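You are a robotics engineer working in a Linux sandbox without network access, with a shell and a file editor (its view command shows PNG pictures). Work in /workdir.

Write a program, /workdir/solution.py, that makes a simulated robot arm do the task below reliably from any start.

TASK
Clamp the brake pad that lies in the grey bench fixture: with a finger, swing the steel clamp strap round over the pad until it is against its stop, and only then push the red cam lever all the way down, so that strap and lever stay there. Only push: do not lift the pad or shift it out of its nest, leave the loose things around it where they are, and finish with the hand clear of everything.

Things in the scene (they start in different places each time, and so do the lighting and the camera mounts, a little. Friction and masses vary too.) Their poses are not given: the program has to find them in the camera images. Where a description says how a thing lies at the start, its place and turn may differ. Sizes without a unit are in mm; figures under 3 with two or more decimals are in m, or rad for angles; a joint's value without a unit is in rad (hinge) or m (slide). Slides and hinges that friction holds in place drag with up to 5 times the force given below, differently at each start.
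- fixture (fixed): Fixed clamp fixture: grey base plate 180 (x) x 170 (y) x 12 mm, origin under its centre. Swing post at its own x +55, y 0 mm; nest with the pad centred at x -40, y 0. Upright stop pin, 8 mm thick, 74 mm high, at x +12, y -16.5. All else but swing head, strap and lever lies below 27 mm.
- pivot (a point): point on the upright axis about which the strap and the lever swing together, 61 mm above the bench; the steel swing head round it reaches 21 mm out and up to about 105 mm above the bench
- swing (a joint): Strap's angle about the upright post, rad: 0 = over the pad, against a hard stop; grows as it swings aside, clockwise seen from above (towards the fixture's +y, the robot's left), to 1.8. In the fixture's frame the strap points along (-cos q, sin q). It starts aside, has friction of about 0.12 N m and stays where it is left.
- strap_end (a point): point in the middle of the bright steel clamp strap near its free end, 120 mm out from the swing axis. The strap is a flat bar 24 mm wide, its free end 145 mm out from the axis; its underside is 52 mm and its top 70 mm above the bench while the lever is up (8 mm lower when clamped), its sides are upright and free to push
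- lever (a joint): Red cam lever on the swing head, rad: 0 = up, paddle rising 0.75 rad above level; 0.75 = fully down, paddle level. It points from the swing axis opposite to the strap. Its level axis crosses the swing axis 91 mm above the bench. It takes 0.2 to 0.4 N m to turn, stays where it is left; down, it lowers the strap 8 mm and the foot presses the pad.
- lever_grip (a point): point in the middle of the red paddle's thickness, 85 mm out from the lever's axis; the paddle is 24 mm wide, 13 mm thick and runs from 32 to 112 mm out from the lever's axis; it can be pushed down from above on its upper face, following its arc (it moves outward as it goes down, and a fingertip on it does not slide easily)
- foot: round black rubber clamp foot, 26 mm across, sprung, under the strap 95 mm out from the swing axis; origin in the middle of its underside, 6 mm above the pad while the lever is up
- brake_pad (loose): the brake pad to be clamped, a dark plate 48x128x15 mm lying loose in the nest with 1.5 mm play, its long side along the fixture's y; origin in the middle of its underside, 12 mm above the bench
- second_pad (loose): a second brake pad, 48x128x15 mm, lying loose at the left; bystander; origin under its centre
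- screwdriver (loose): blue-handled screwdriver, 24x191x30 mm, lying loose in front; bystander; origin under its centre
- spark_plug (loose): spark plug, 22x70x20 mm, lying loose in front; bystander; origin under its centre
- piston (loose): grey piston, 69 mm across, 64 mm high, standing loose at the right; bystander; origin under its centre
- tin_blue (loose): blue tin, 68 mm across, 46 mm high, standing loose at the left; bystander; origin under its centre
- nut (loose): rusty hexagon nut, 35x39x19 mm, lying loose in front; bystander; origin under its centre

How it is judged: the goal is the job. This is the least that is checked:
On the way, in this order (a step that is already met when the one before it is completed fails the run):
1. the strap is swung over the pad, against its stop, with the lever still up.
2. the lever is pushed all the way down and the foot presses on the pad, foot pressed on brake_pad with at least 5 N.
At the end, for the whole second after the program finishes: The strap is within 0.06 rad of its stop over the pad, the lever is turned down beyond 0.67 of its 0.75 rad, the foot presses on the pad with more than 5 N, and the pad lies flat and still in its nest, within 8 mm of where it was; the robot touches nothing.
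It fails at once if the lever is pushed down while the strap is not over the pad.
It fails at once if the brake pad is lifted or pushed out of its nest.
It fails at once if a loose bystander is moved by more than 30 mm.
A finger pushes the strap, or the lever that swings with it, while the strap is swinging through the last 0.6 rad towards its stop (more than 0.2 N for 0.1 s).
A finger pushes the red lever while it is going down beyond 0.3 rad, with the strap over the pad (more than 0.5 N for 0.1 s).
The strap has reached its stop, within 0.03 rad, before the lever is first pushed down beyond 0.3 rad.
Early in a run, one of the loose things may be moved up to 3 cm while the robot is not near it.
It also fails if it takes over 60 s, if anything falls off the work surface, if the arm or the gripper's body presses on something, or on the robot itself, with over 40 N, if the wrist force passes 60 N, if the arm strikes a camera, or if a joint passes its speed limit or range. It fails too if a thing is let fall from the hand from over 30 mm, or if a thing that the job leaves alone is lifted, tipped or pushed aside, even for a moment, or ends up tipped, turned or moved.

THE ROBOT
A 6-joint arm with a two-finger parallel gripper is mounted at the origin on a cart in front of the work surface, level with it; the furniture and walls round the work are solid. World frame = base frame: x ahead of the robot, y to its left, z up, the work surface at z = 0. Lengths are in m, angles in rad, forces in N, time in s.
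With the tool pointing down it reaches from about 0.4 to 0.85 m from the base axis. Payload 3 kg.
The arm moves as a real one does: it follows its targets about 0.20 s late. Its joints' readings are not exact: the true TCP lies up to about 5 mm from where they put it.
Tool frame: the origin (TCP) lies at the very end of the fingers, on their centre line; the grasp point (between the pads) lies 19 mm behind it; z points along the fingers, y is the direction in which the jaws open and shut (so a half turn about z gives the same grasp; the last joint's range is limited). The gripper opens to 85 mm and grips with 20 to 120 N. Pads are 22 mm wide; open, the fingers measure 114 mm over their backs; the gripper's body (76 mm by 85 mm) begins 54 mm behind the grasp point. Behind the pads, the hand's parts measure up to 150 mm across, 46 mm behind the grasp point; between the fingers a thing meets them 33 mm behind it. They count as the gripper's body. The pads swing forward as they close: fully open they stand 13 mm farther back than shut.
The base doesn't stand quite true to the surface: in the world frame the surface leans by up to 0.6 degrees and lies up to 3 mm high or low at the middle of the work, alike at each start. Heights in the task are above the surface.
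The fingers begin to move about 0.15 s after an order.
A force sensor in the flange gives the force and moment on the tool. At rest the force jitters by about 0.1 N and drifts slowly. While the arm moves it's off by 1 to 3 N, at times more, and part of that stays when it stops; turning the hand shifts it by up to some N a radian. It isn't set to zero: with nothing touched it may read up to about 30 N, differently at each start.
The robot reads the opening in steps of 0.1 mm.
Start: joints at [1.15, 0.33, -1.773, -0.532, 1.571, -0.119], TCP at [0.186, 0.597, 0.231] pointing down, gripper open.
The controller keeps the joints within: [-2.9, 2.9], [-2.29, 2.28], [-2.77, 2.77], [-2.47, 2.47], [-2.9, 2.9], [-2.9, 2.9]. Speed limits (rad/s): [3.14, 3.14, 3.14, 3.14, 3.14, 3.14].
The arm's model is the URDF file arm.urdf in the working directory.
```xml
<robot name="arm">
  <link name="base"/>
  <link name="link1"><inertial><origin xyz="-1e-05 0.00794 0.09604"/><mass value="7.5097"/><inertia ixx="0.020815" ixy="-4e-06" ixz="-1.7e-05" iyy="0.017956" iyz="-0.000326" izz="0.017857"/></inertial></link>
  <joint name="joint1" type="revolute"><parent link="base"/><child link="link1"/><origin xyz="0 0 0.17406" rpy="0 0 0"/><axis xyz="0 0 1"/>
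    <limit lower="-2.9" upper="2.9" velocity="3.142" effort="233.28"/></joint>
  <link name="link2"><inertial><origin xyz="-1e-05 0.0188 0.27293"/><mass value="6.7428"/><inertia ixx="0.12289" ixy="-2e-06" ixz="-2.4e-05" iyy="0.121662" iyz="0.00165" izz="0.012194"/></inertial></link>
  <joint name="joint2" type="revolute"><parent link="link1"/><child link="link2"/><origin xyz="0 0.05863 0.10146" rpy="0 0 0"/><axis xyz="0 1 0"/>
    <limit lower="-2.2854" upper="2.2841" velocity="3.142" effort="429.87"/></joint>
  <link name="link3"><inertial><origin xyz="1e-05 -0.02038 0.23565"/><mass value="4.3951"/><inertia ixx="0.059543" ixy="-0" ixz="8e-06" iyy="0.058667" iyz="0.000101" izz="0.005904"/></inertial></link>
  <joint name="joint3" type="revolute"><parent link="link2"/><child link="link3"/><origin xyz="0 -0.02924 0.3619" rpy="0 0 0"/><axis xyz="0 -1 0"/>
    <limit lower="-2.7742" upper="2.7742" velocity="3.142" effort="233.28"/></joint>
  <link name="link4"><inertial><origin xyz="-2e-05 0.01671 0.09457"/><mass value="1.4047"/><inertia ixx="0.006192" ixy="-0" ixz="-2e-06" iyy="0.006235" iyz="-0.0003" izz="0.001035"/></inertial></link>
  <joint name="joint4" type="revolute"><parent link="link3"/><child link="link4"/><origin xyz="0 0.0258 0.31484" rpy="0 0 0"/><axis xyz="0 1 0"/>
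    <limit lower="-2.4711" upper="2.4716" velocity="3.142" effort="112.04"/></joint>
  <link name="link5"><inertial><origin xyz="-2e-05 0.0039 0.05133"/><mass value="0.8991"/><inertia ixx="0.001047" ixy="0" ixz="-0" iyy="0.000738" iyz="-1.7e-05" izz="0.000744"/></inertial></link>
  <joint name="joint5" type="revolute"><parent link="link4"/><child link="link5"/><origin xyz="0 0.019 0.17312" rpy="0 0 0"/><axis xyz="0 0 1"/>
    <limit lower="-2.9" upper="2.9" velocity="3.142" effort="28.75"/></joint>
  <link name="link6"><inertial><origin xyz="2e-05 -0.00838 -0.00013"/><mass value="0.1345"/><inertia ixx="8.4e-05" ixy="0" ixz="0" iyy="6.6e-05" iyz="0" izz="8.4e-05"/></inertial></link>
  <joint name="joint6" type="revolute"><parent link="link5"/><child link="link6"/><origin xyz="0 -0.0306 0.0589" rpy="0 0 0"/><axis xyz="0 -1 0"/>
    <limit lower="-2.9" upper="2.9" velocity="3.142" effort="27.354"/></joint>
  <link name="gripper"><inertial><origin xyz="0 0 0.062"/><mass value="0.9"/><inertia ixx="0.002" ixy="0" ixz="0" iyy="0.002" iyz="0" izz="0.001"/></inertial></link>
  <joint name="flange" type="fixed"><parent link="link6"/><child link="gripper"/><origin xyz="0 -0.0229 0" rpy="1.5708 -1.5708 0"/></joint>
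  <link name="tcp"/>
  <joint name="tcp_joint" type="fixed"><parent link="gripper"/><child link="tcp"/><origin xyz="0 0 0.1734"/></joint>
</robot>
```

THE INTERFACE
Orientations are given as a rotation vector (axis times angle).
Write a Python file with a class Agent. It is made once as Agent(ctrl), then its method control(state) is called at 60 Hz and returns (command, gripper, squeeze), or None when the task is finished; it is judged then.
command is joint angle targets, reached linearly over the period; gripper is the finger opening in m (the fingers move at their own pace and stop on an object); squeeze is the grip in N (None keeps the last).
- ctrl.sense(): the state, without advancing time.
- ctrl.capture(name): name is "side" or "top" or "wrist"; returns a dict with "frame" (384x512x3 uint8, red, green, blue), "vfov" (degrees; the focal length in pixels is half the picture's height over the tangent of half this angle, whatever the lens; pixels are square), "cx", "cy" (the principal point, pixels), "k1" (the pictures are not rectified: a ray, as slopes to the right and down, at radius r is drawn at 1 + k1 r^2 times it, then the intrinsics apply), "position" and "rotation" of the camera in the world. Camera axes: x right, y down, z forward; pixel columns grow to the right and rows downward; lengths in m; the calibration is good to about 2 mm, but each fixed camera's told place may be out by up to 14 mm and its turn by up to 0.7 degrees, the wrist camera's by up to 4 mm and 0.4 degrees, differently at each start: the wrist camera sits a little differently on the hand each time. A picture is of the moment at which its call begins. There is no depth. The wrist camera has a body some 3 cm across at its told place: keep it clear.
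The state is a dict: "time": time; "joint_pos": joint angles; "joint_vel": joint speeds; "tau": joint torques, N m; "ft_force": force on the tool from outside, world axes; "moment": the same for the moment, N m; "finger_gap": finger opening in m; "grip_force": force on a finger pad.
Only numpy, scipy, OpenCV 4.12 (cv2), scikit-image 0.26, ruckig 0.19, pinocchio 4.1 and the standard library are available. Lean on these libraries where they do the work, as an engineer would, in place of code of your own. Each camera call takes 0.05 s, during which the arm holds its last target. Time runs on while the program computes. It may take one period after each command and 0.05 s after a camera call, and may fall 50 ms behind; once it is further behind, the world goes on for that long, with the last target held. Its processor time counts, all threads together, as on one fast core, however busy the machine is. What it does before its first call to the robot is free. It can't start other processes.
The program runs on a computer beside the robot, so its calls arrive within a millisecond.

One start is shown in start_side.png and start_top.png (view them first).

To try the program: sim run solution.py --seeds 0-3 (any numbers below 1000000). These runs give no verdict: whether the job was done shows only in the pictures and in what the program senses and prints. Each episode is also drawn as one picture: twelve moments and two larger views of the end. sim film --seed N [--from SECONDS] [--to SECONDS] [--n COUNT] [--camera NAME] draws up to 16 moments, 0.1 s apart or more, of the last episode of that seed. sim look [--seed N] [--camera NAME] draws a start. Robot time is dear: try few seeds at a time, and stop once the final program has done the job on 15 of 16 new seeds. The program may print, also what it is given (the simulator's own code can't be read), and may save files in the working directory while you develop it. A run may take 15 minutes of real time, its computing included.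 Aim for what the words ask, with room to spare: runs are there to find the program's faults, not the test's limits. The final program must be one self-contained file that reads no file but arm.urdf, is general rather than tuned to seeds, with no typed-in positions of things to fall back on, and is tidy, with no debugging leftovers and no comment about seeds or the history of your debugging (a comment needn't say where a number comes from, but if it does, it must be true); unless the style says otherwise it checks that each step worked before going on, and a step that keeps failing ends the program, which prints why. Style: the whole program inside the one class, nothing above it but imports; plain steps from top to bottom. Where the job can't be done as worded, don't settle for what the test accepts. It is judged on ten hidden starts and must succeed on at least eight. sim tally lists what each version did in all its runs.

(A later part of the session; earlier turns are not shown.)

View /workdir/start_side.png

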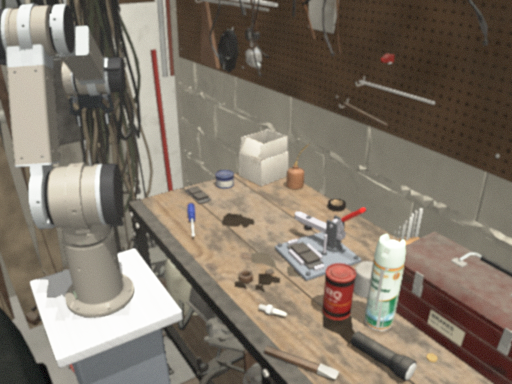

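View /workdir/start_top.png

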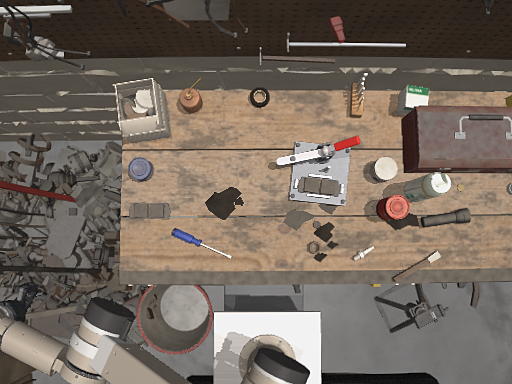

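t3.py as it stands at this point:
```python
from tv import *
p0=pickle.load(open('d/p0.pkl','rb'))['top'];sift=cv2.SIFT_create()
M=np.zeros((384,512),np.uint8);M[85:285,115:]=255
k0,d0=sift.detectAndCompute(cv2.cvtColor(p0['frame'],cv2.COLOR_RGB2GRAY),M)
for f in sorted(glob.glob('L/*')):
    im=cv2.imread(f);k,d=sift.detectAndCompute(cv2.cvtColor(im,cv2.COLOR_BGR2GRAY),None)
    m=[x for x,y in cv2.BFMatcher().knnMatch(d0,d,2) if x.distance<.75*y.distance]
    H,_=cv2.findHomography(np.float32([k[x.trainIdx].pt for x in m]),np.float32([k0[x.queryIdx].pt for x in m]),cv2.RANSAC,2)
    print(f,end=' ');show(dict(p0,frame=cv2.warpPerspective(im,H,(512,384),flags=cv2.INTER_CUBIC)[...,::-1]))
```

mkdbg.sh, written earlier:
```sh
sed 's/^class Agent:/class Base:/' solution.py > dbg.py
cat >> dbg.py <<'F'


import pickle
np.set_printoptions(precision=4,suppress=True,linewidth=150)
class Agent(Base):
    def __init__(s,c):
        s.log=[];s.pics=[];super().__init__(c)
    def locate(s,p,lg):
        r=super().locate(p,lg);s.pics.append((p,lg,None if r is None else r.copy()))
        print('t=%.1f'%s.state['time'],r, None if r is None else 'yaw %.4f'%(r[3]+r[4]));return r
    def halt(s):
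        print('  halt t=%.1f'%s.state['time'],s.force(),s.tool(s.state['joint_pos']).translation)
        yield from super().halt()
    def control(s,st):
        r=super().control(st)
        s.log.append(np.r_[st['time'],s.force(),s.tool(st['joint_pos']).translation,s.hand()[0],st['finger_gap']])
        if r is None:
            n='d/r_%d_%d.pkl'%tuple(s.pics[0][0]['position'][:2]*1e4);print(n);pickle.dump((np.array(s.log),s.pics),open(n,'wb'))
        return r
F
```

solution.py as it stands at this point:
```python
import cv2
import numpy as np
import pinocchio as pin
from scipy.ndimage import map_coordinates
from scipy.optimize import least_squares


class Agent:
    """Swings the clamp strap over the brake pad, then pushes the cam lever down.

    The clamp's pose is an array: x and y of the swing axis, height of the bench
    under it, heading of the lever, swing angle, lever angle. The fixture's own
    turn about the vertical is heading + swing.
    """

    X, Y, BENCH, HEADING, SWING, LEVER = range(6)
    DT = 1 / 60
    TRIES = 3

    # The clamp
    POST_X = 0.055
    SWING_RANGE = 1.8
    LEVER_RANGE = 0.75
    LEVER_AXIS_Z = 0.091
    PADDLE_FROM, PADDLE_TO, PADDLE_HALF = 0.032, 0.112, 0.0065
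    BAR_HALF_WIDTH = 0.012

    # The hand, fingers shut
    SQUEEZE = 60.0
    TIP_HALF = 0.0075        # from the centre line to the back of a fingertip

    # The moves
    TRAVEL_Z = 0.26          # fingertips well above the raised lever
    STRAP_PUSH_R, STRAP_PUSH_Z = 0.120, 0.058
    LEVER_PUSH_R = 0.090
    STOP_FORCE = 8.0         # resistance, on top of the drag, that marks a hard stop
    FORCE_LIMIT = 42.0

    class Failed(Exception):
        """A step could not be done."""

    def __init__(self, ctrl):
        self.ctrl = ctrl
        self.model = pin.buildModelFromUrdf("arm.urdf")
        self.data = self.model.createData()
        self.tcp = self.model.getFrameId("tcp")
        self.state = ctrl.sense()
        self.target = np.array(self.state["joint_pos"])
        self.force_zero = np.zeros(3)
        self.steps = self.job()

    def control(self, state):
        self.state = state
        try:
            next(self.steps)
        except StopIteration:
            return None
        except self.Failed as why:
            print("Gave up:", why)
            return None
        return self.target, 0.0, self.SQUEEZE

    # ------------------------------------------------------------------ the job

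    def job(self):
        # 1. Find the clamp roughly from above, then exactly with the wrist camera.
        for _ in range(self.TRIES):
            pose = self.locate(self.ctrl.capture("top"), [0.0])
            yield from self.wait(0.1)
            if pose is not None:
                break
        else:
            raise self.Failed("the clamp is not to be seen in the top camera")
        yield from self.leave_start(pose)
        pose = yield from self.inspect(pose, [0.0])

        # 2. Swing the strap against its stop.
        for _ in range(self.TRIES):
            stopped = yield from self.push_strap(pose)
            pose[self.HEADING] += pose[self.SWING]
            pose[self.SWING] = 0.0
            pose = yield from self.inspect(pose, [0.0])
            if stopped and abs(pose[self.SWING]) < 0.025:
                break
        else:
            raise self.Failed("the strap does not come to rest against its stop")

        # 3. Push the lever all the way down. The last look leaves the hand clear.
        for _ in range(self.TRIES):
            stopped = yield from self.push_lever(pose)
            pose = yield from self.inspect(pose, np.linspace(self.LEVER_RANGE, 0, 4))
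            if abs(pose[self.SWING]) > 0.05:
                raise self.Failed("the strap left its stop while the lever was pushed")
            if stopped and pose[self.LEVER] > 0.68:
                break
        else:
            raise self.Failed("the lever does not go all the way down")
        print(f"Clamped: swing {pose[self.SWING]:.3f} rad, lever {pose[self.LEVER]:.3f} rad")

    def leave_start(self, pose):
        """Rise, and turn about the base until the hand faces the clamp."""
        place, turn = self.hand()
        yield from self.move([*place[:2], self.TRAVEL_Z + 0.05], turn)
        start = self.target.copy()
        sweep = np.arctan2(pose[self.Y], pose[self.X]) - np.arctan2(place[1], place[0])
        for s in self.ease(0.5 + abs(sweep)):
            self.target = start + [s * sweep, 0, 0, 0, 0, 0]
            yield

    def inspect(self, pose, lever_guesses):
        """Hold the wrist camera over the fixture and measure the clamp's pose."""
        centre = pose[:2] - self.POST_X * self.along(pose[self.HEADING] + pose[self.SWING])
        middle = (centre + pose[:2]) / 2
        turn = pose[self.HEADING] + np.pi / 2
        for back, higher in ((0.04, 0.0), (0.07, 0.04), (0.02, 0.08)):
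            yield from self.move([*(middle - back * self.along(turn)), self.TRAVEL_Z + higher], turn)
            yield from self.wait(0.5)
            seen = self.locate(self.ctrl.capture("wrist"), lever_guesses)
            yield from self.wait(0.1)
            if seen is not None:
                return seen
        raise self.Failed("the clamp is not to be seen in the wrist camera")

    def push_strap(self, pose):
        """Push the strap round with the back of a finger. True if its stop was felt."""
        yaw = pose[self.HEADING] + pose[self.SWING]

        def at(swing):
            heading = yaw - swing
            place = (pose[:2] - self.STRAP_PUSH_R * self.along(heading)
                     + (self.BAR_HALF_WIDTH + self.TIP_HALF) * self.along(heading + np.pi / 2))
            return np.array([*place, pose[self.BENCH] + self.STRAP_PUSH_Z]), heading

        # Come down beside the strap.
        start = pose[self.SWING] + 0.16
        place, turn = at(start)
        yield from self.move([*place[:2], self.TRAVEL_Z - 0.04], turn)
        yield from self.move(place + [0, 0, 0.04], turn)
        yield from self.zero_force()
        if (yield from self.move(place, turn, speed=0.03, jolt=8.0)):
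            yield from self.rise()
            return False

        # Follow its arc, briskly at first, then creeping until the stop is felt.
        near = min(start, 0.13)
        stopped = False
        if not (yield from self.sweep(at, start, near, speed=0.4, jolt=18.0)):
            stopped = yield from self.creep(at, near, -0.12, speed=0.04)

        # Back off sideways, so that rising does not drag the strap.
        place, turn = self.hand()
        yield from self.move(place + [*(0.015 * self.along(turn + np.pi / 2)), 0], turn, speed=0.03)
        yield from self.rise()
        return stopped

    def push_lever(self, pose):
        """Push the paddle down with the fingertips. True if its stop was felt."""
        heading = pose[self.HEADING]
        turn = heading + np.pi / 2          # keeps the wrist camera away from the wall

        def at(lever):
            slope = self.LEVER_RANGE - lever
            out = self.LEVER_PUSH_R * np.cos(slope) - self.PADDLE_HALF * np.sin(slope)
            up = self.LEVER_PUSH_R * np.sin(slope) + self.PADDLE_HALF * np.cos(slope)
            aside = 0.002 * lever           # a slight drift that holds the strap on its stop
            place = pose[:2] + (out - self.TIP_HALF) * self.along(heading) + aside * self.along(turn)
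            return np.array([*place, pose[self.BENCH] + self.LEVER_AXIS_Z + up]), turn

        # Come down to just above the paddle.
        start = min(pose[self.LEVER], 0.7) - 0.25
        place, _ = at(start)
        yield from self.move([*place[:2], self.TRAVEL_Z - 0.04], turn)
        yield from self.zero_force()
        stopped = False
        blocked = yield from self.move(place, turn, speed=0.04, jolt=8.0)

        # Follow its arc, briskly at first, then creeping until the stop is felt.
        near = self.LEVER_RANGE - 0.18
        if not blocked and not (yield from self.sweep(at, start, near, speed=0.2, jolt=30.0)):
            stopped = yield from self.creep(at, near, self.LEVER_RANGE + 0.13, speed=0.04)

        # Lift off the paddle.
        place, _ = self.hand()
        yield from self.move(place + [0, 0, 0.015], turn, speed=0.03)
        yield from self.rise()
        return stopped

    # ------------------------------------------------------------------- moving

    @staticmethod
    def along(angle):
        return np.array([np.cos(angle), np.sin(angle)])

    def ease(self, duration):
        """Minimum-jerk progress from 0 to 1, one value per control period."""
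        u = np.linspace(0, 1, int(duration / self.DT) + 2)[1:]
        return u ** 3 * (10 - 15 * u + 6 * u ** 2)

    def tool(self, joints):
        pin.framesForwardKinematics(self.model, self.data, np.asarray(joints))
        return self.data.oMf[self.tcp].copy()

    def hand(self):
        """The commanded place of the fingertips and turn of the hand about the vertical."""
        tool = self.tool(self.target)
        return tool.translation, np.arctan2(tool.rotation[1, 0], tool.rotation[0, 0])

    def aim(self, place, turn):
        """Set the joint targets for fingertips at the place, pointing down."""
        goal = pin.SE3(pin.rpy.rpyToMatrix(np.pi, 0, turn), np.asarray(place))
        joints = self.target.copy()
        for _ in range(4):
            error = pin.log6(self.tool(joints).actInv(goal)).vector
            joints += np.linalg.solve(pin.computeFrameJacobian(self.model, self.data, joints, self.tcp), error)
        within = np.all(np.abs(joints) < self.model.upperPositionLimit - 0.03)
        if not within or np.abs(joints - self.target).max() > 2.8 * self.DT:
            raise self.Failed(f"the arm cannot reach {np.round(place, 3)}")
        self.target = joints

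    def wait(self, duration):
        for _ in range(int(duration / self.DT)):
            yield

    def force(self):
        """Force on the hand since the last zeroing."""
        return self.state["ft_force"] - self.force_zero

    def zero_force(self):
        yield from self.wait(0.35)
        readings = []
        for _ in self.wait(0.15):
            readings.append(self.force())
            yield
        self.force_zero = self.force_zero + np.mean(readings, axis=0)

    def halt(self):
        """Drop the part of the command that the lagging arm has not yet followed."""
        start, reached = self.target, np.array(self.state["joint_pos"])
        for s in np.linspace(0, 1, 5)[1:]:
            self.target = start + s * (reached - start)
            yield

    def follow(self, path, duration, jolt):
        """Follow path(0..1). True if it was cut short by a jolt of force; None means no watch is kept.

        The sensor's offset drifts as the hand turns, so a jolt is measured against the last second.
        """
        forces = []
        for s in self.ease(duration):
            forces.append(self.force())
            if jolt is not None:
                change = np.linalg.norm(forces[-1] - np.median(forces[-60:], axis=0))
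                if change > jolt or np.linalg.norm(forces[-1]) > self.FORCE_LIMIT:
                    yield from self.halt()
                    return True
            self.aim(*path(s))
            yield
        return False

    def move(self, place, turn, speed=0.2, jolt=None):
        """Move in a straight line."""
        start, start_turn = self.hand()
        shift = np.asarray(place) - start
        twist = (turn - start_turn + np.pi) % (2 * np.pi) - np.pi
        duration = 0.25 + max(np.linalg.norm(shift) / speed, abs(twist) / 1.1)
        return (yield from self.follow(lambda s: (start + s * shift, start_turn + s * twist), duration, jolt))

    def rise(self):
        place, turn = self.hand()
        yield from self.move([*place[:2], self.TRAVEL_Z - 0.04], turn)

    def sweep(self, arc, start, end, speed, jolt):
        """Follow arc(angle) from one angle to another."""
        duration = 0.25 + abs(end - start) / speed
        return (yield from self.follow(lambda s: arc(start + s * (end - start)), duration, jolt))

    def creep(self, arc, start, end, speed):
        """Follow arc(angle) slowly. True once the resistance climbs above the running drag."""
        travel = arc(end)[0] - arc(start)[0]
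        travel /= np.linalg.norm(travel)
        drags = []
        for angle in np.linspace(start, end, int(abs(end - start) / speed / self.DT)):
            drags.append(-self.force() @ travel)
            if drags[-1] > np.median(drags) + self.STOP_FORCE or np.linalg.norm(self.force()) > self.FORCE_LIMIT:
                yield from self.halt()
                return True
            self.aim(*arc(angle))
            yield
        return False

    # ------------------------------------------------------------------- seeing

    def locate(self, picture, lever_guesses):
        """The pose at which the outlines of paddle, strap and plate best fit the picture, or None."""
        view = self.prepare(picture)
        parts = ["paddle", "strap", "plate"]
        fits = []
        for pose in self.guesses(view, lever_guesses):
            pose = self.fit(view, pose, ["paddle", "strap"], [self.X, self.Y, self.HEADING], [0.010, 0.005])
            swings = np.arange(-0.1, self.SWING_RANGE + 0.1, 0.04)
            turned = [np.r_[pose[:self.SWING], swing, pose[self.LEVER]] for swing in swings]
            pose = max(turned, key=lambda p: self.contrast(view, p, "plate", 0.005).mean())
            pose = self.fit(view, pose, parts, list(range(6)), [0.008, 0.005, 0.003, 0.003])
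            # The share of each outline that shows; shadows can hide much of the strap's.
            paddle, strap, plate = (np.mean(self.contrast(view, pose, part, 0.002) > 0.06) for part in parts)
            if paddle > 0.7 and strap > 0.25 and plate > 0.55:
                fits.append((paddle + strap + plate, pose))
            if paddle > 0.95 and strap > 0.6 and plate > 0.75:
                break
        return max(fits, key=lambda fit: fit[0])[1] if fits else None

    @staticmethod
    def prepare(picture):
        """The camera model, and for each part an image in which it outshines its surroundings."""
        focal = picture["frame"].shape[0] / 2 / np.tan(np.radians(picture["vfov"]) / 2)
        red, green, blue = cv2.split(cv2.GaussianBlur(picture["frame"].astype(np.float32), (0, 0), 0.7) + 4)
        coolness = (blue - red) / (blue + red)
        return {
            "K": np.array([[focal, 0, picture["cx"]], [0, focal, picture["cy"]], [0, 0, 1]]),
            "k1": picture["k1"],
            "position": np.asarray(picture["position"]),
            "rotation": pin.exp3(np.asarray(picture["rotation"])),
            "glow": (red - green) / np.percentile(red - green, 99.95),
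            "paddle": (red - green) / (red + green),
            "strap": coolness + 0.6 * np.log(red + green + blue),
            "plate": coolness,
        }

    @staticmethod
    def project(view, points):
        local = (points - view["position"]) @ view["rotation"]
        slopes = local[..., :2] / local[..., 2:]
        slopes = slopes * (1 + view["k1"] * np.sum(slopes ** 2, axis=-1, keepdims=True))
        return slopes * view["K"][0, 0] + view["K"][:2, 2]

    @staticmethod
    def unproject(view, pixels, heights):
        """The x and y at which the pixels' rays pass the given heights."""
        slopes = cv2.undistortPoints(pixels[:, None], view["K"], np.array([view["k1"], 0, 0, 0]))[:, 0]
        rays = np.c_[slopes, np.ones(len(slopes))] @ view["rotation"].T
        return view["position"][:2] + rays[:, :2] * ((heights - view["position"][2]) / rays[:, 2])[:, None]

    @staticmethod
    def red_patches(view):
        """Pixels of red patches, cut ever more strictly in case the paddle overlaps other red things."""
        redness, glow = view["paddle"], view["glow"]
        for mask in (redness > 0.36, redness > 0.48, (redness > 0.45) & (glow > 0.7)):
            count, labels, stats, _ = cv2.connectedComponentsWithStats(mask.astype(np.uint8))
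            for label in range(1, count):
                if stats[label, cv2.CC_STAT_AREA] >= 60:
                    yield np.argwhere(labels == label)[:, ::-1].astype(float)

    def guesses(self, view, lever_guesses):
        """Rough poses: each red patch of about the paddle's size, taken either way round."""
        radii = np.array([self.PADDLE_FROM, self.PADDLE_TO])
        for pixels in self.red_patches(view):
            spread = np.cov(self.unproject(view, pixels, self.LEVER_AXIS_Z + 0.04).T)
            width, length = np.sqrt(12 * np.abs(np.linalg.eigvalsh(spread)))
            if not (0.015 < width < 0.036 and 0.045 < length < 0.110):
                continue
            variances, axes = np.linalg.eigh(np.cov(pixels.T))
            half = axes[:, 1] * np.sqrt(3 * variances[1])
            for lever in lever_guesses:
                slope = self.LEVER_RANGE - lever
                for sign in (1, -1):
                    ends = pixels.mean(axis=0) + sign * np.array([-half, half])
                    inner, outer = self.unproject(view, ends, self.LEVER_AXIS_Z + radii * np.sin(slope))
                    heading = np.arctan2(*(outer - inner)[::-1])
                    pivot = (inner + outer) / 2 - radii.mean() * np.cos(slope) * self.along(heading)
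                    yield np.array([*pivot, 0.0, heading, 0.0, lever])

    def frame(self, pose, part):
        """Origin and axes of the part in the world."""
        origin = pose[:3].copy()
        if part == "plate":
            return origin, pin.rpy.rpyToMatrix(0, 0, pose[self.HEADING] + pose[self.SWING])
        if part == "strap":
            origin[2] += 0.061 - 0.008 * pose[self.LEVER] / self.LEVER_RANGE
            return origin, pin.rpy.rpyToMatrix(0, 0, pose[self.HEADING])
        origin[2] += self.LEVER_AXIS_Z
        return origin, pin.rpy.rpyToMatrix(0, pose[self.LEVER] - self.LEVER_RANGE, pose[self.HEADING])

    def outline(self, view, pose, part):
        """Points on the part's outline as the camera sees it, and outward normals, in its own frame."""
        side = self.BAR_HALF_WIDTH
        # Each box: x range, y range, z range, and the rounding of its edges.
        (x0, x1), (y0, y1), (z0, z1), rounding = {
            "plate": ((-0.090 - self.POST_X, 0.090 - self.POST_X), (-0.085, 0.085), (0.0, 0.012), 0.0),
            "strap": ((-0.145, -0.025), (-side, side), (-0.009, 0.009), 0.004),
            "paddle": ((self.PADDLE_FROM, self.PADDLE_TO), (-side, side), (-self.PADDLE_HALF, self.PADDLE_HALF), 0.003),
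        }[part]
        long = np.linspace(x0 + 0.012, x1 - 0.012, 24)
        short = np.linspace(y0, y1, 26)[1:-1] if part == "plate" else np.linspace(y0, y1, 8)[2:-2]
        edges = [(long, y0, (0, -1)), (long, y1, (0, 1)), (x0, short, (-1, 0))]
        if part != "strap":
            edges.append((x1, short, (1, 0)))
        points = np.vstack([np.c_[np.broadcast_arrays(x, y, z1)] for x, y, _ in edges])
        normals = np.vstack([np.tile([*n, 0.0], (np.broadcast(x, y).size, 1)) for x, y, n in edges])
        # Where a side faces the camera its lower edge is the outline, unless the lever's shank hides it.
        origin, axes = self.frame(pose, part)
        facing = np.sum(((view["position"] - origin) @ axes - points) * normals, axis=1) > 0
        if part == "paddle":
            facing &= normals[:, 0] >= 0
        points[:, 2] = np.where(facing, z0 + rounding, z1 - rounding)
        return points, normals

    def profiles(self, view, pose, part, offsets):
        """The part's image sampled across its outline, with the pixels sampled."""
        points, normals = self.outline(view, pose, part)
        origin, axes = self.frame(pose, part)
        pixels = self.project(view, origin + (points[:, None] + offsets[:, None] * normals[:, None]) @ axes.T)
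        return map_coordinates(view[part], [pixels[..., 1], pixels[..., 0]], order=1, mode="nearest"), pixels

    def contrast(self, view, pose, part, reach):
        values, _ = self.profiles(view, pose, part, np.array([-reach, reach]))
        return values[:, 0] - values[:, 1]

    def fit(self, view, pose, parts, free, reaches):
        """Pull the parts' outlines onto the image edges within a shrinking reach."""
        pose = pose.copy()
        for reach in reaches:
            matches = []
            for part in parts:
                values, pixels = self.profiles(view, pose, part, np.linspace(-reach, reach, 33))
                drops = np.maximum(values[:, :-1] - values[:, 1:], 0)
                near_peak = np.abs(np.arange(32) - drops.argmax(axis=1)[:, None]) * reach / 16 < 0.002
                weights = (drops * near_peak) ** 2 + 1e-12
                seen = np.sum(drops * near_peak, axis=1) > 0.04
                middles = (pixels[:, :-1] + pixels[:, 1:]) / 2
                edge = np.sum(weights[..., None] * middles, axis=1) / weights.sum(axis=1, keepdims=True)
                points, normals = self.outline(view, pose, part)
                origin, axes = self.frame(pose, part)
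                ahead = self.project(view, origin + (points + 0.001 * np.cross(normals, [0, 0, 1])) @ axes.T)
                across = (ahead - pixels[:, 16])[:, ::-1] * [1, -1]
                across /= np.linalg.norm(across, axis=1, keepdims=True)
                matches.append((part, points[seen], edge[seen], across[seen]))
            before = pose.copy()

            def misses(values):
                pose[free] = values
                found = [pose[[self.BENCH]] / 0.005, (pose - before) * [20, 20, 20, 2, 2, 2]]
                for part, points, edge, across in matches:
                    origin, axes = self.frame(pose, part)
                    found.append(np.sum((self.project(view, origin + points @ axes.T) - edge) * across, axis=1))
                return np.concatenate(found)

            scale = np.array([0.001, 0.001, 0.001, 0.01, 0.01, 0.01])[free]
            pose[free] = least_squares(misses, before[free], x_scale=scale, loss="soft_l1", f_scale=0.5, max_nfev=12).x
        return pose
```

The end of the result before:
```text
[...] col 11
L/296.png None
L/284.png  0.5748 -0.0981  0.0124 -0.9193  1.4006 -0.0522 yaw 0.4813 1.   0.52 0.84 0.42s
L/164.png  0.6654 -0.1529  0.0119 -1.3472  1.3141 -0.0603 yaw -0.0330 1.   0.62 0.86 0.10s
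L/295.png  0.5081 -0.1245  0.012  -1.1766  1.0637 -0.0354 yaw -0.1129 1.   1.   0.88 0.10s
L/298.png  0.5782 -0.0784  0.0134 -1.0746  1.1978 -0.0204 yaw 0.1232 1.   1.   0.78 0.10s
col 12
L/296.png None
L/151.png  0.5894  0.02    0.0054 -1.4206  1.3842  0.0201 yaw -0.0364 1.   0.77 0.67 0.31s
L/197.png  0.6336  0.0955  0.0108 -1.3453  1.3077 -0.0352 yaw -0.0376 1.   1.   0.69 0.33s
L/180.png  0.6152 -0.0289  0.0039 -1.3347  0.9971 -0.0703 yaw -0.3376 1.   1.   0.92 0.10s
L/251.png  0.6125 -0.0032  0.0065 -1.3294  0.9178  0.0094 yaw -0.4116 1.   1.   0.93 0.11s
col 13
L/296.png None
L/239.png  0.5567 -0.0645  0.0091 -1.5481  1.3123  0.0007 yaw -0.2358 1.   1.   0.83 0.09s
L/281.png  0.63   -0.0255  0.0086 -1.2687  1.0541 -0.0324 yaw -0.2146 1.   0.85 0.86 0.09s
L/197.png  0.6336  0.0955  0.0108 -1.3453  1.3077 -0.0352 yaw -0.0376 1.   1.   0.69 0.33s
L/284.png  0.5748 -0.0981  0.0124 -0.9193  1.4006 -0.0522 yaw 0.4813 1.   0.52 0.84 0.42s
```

```bash
cd /workdir; python -c "
import cv2,numpy as np
c=[cv2.resize(cv2.imread(f'L/{i}.png')[60:290,190:480],None,fx=3,fy=3,interpolation=cv2.INTER_CUBIC) for i in (296,284,151,260)]
cv2.imwrite('m.png',np.vstack([np.hstack(c[:2]),np.hstack(c[2:])]))"
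```

View /workdir/m.png

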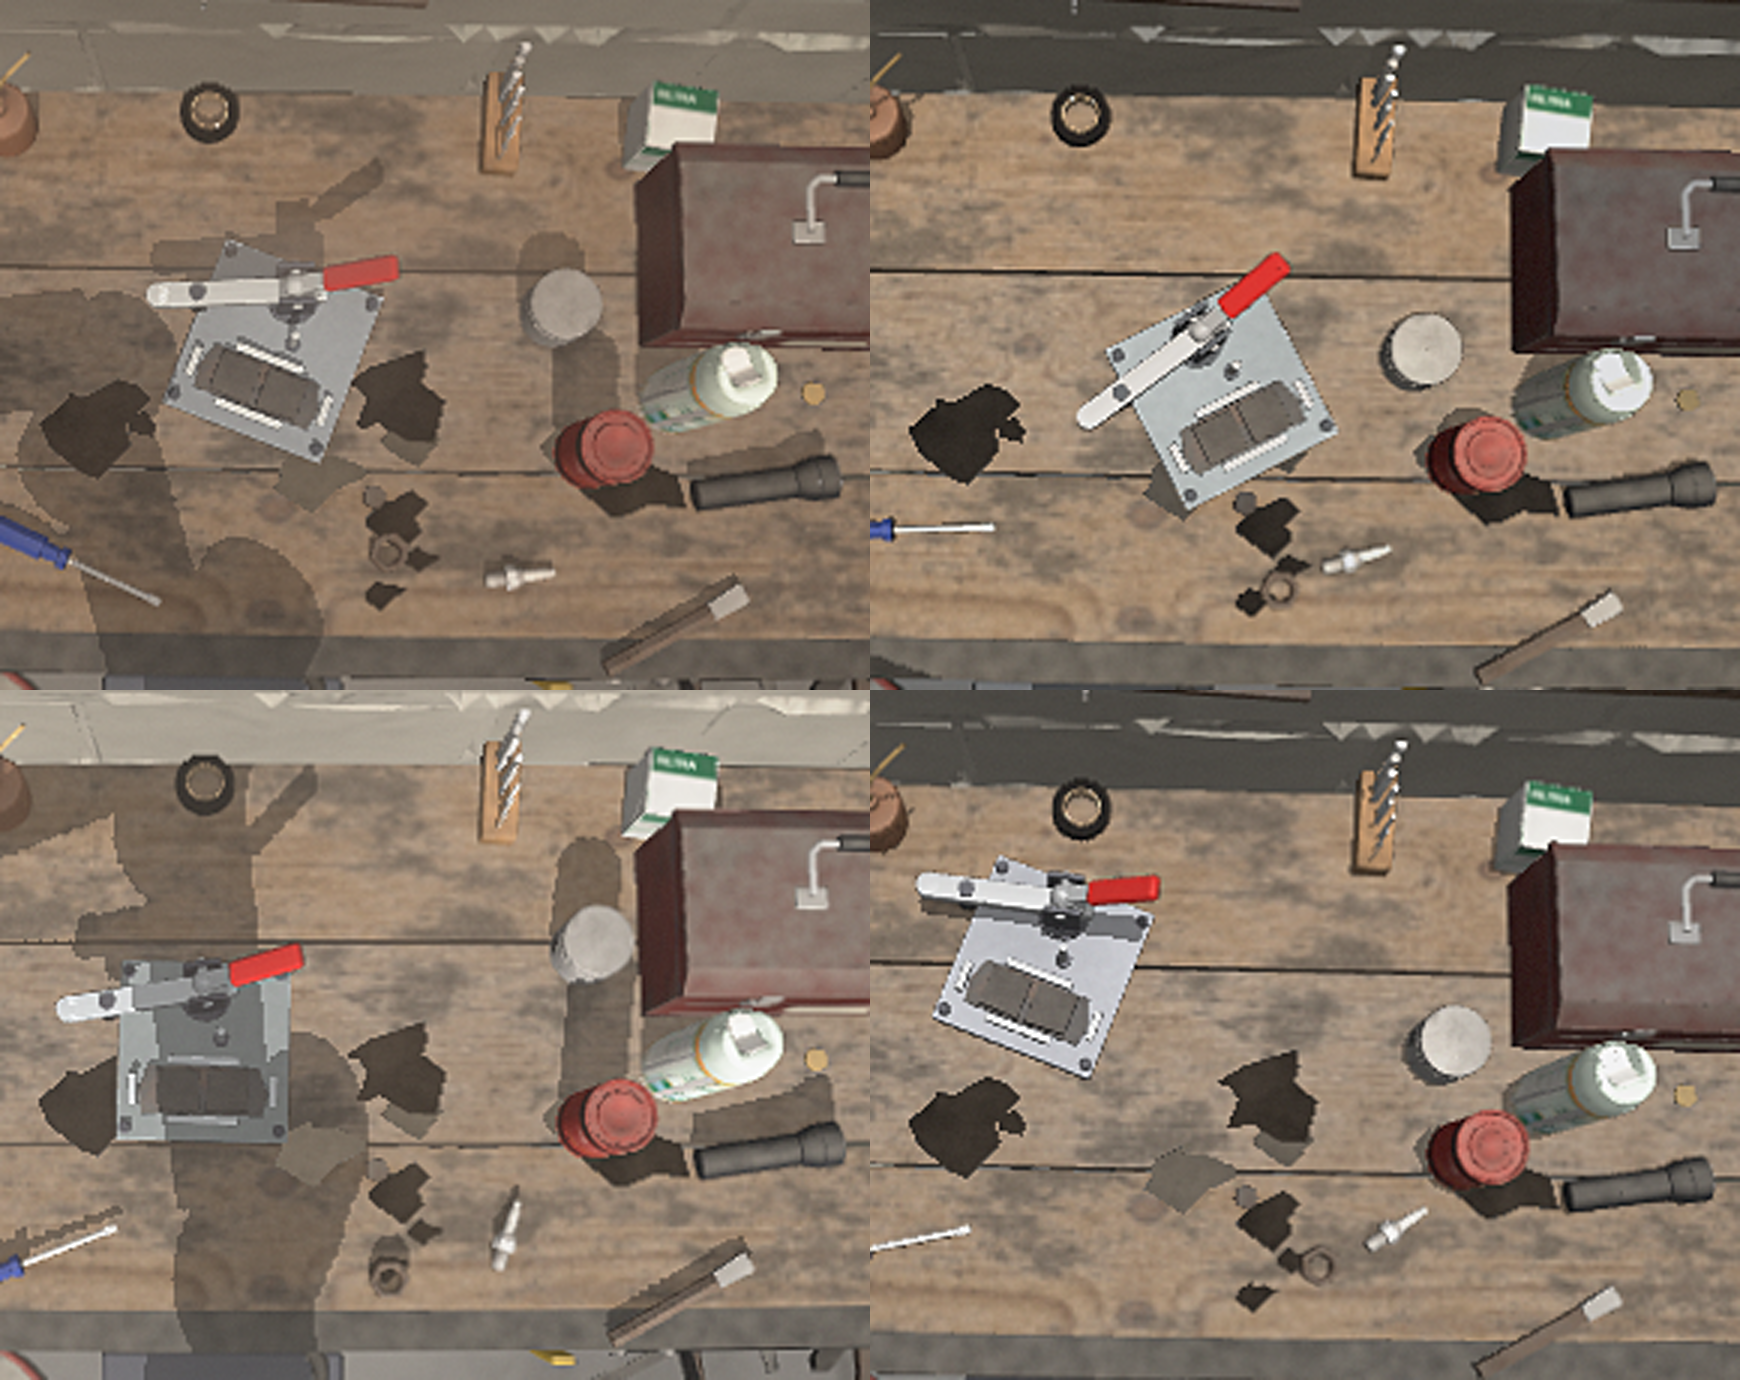

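```bash
cd /workdir; python - <<'E'
s=open('solution.py').read()
s=s.replace("for mask in (redness > 0.36, redness > 0.48,","for mask in (redness > 0.36, redness > 0.28, redness > 0.22, redness > 0.48,")
s=s.replace("cut ever more strictly in case the paddle overlaps other red things.","cut loosely for hazy light and strictly for overlaps with other red things.")
open('solution.py','w').write(s)
E
export OMP_NUM_THREADS=1; python t3.py > t3n.txt; grep -c None t3n.txt; grep 296.png t3n.txt; diff <(sed 's/ [0-9.]*s$//' t3.txt) <(sed 's/ [0-9.]*s$//' t3n.txt); sh mkdbg.sh; for s in 296 260 230 151; do sim run dbg.py --seeds $s; done
```

```text
0
L/296.png [ 0.6134 -0.0685  0.0038 -1.5354  1.1658 -0.0025] yaw -0.3696 [1.   0.9  0.75] 0.40s
197c197
< L/296.png None
---
> L/296.png [ 0.6134 -0.0685  0.0038 -1.5354  1.1658 -0.0025] yaw -0.3696 [1.   0.9  0.75]
seed 296: ran (33.59 s, 0.28 s of it while the program computed)
  peaks (forces smoothed over 0.04 s; joint_speed as a share of its limit): {'wrist_N': 15.25, 'joint_speed': 0.61}
  printed:
    t=0.0 [ 0.6167 -0.0665  0.0005 -1.5188  1.1647  0.0601] yaw -0.3541
    t=4.1 [ 0.6092 -0.0684  0.0037 -1.5164  1.1557  0.0644] yaw -0.3607
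      halt t=14.2 [ 2.3892 10.4985 -2.8312] [ 0.508  -0.001   0.0619]
    t=18.3 [ 0.6112 -0.0663  0.0037 -0.3557  0.      0.1263] yaw -0.3557
      halt t=29.2 [-8.1082  0.5904 10.3515] [ 0.6891 -0.0938  0.1035]
    t=32.1 [ 0.6115 -0.0664  0.0047 -0.3572  0.0016  0.7821] yaw -0.3556
    Clamped: swing 0.002 rad, lever 0.782 rad
    d/r_3600_56.pkl
seed 296 drawn, picture: /workdir/pics/film_13_296.png
1 run
seed 260: ran (34.18 s, 0.1 s of it while the program computed)
  peaks (forces smoothed over 0.04 s; joint_speed as a share of its limit): {'wrist_N': 15.83, 'joint_speed': 0.59}
  printed:
    t=0.0 [ 0.6879  0.0422  0.0021 -1.6971  1.334   0.018 ] yaw -0.3631
    t=3.6 [ 0.6881  0.0372  0.0014 -1.6872  1.3262  0.045 ] yaw -0.3610
      halt t=15.1 [ 3.5125 15.8203 -3.7654] [0.583  0.1046 0.059 ]
    t=19.2 [ 0.6899  0.035   0.0015 -0.3531 -0.0062  0.0747] yaw -0.3593
      halt t=29.8 [-8.9094  3.3973 10.2013] [0.7676 0.0078 0.1035]
    t=32.7 [ 0.6902  0.035   0.0024 -0.3536 -0.0055  0.7686] yaw -0.3591
    Clamped: swing -0.005 rad, lever 0.769 rad
    d/r_3432_379.pkl
seed 260 drawn, picture: /workdir/pics/film_14_260.png
1 run
seed 230: ran (34.33 s, 0.11 s of it while the program computed)
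  peaks (forces smoothed over 0.04 s; joint_speed as a share of its limit): {'wrist_N': 18.56, 'joint_speed': 0.6}
  printed:
    t=0.0 [ 0.6062  0.0968  0.0037 -0.0722  0.931   0.0153] yaw 0.8588
    t=4.4 [ 0.6016  0.0888  0.0041 -0.0623  0.9266  0.0682] yaw 0.8643
      halt t=14.1 [-13.0804   6.7905   6.0872] [0.5043 0.0157 0.0619]
    t=18.2 [ 0.6037  0.0886  0.0039  0.8651 -0.0043  0.1194] yaw 0.8608
      halt t=29.9 [-8.5738 -2.3362 10.9789] [0.657  0.1526 0.1016]
    t=32.9 [ 0.6039  0.0888  0.0046  0.8658 -0.0052  0.771 ] yaw 0.8606
    Clamped: swing -0.005 rad, lever 0.771 rad
    d/r_3625_230.pkl
seed 230 drawn, picture: /workdir/pics/film_15_230.png
1 run
seed 151: ran (37.01 s, 0.61 s of it while the program computed)
  peaks (forces smoothed over 0.04 s; joint_speed as a share of its limit): {'wrist_N': 16.91, 'joint_speed': 0.61}
  printed:
    t=0.0 [ 0.5752  0.0251  0.0014 -1.4103  1.3851  0.0569] yaw -0.0252
    t=4.5 [ 0.5824  0.0227  0.004  -1.4084  1.3841  0.069 ] yaw -0.0243
      halt t=17.3 [-6.8057 17.831   3.8832] [0.4611 0.0488 0.0612]
    t=21.3 [ 0.5815  0.0196  0.0046 -0.0206 -0.0029  0.1305] yaw -0.0236
      halt t=32.6 [-5.9068 -4.2194 10.7998] [0.6643 0.0194 0.1026]
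    t=35.6 [ 0.5817  0.0196  0.0053 -0.022  -0.0009  0.7758] yaw -0.0229
    Clamped: swing -0.001 rad, lever 0.776 rad
    d/r_3434_221.pkl
seed 151 drawn, picture: /workdir/pics/film_16_151.png
1 run
```

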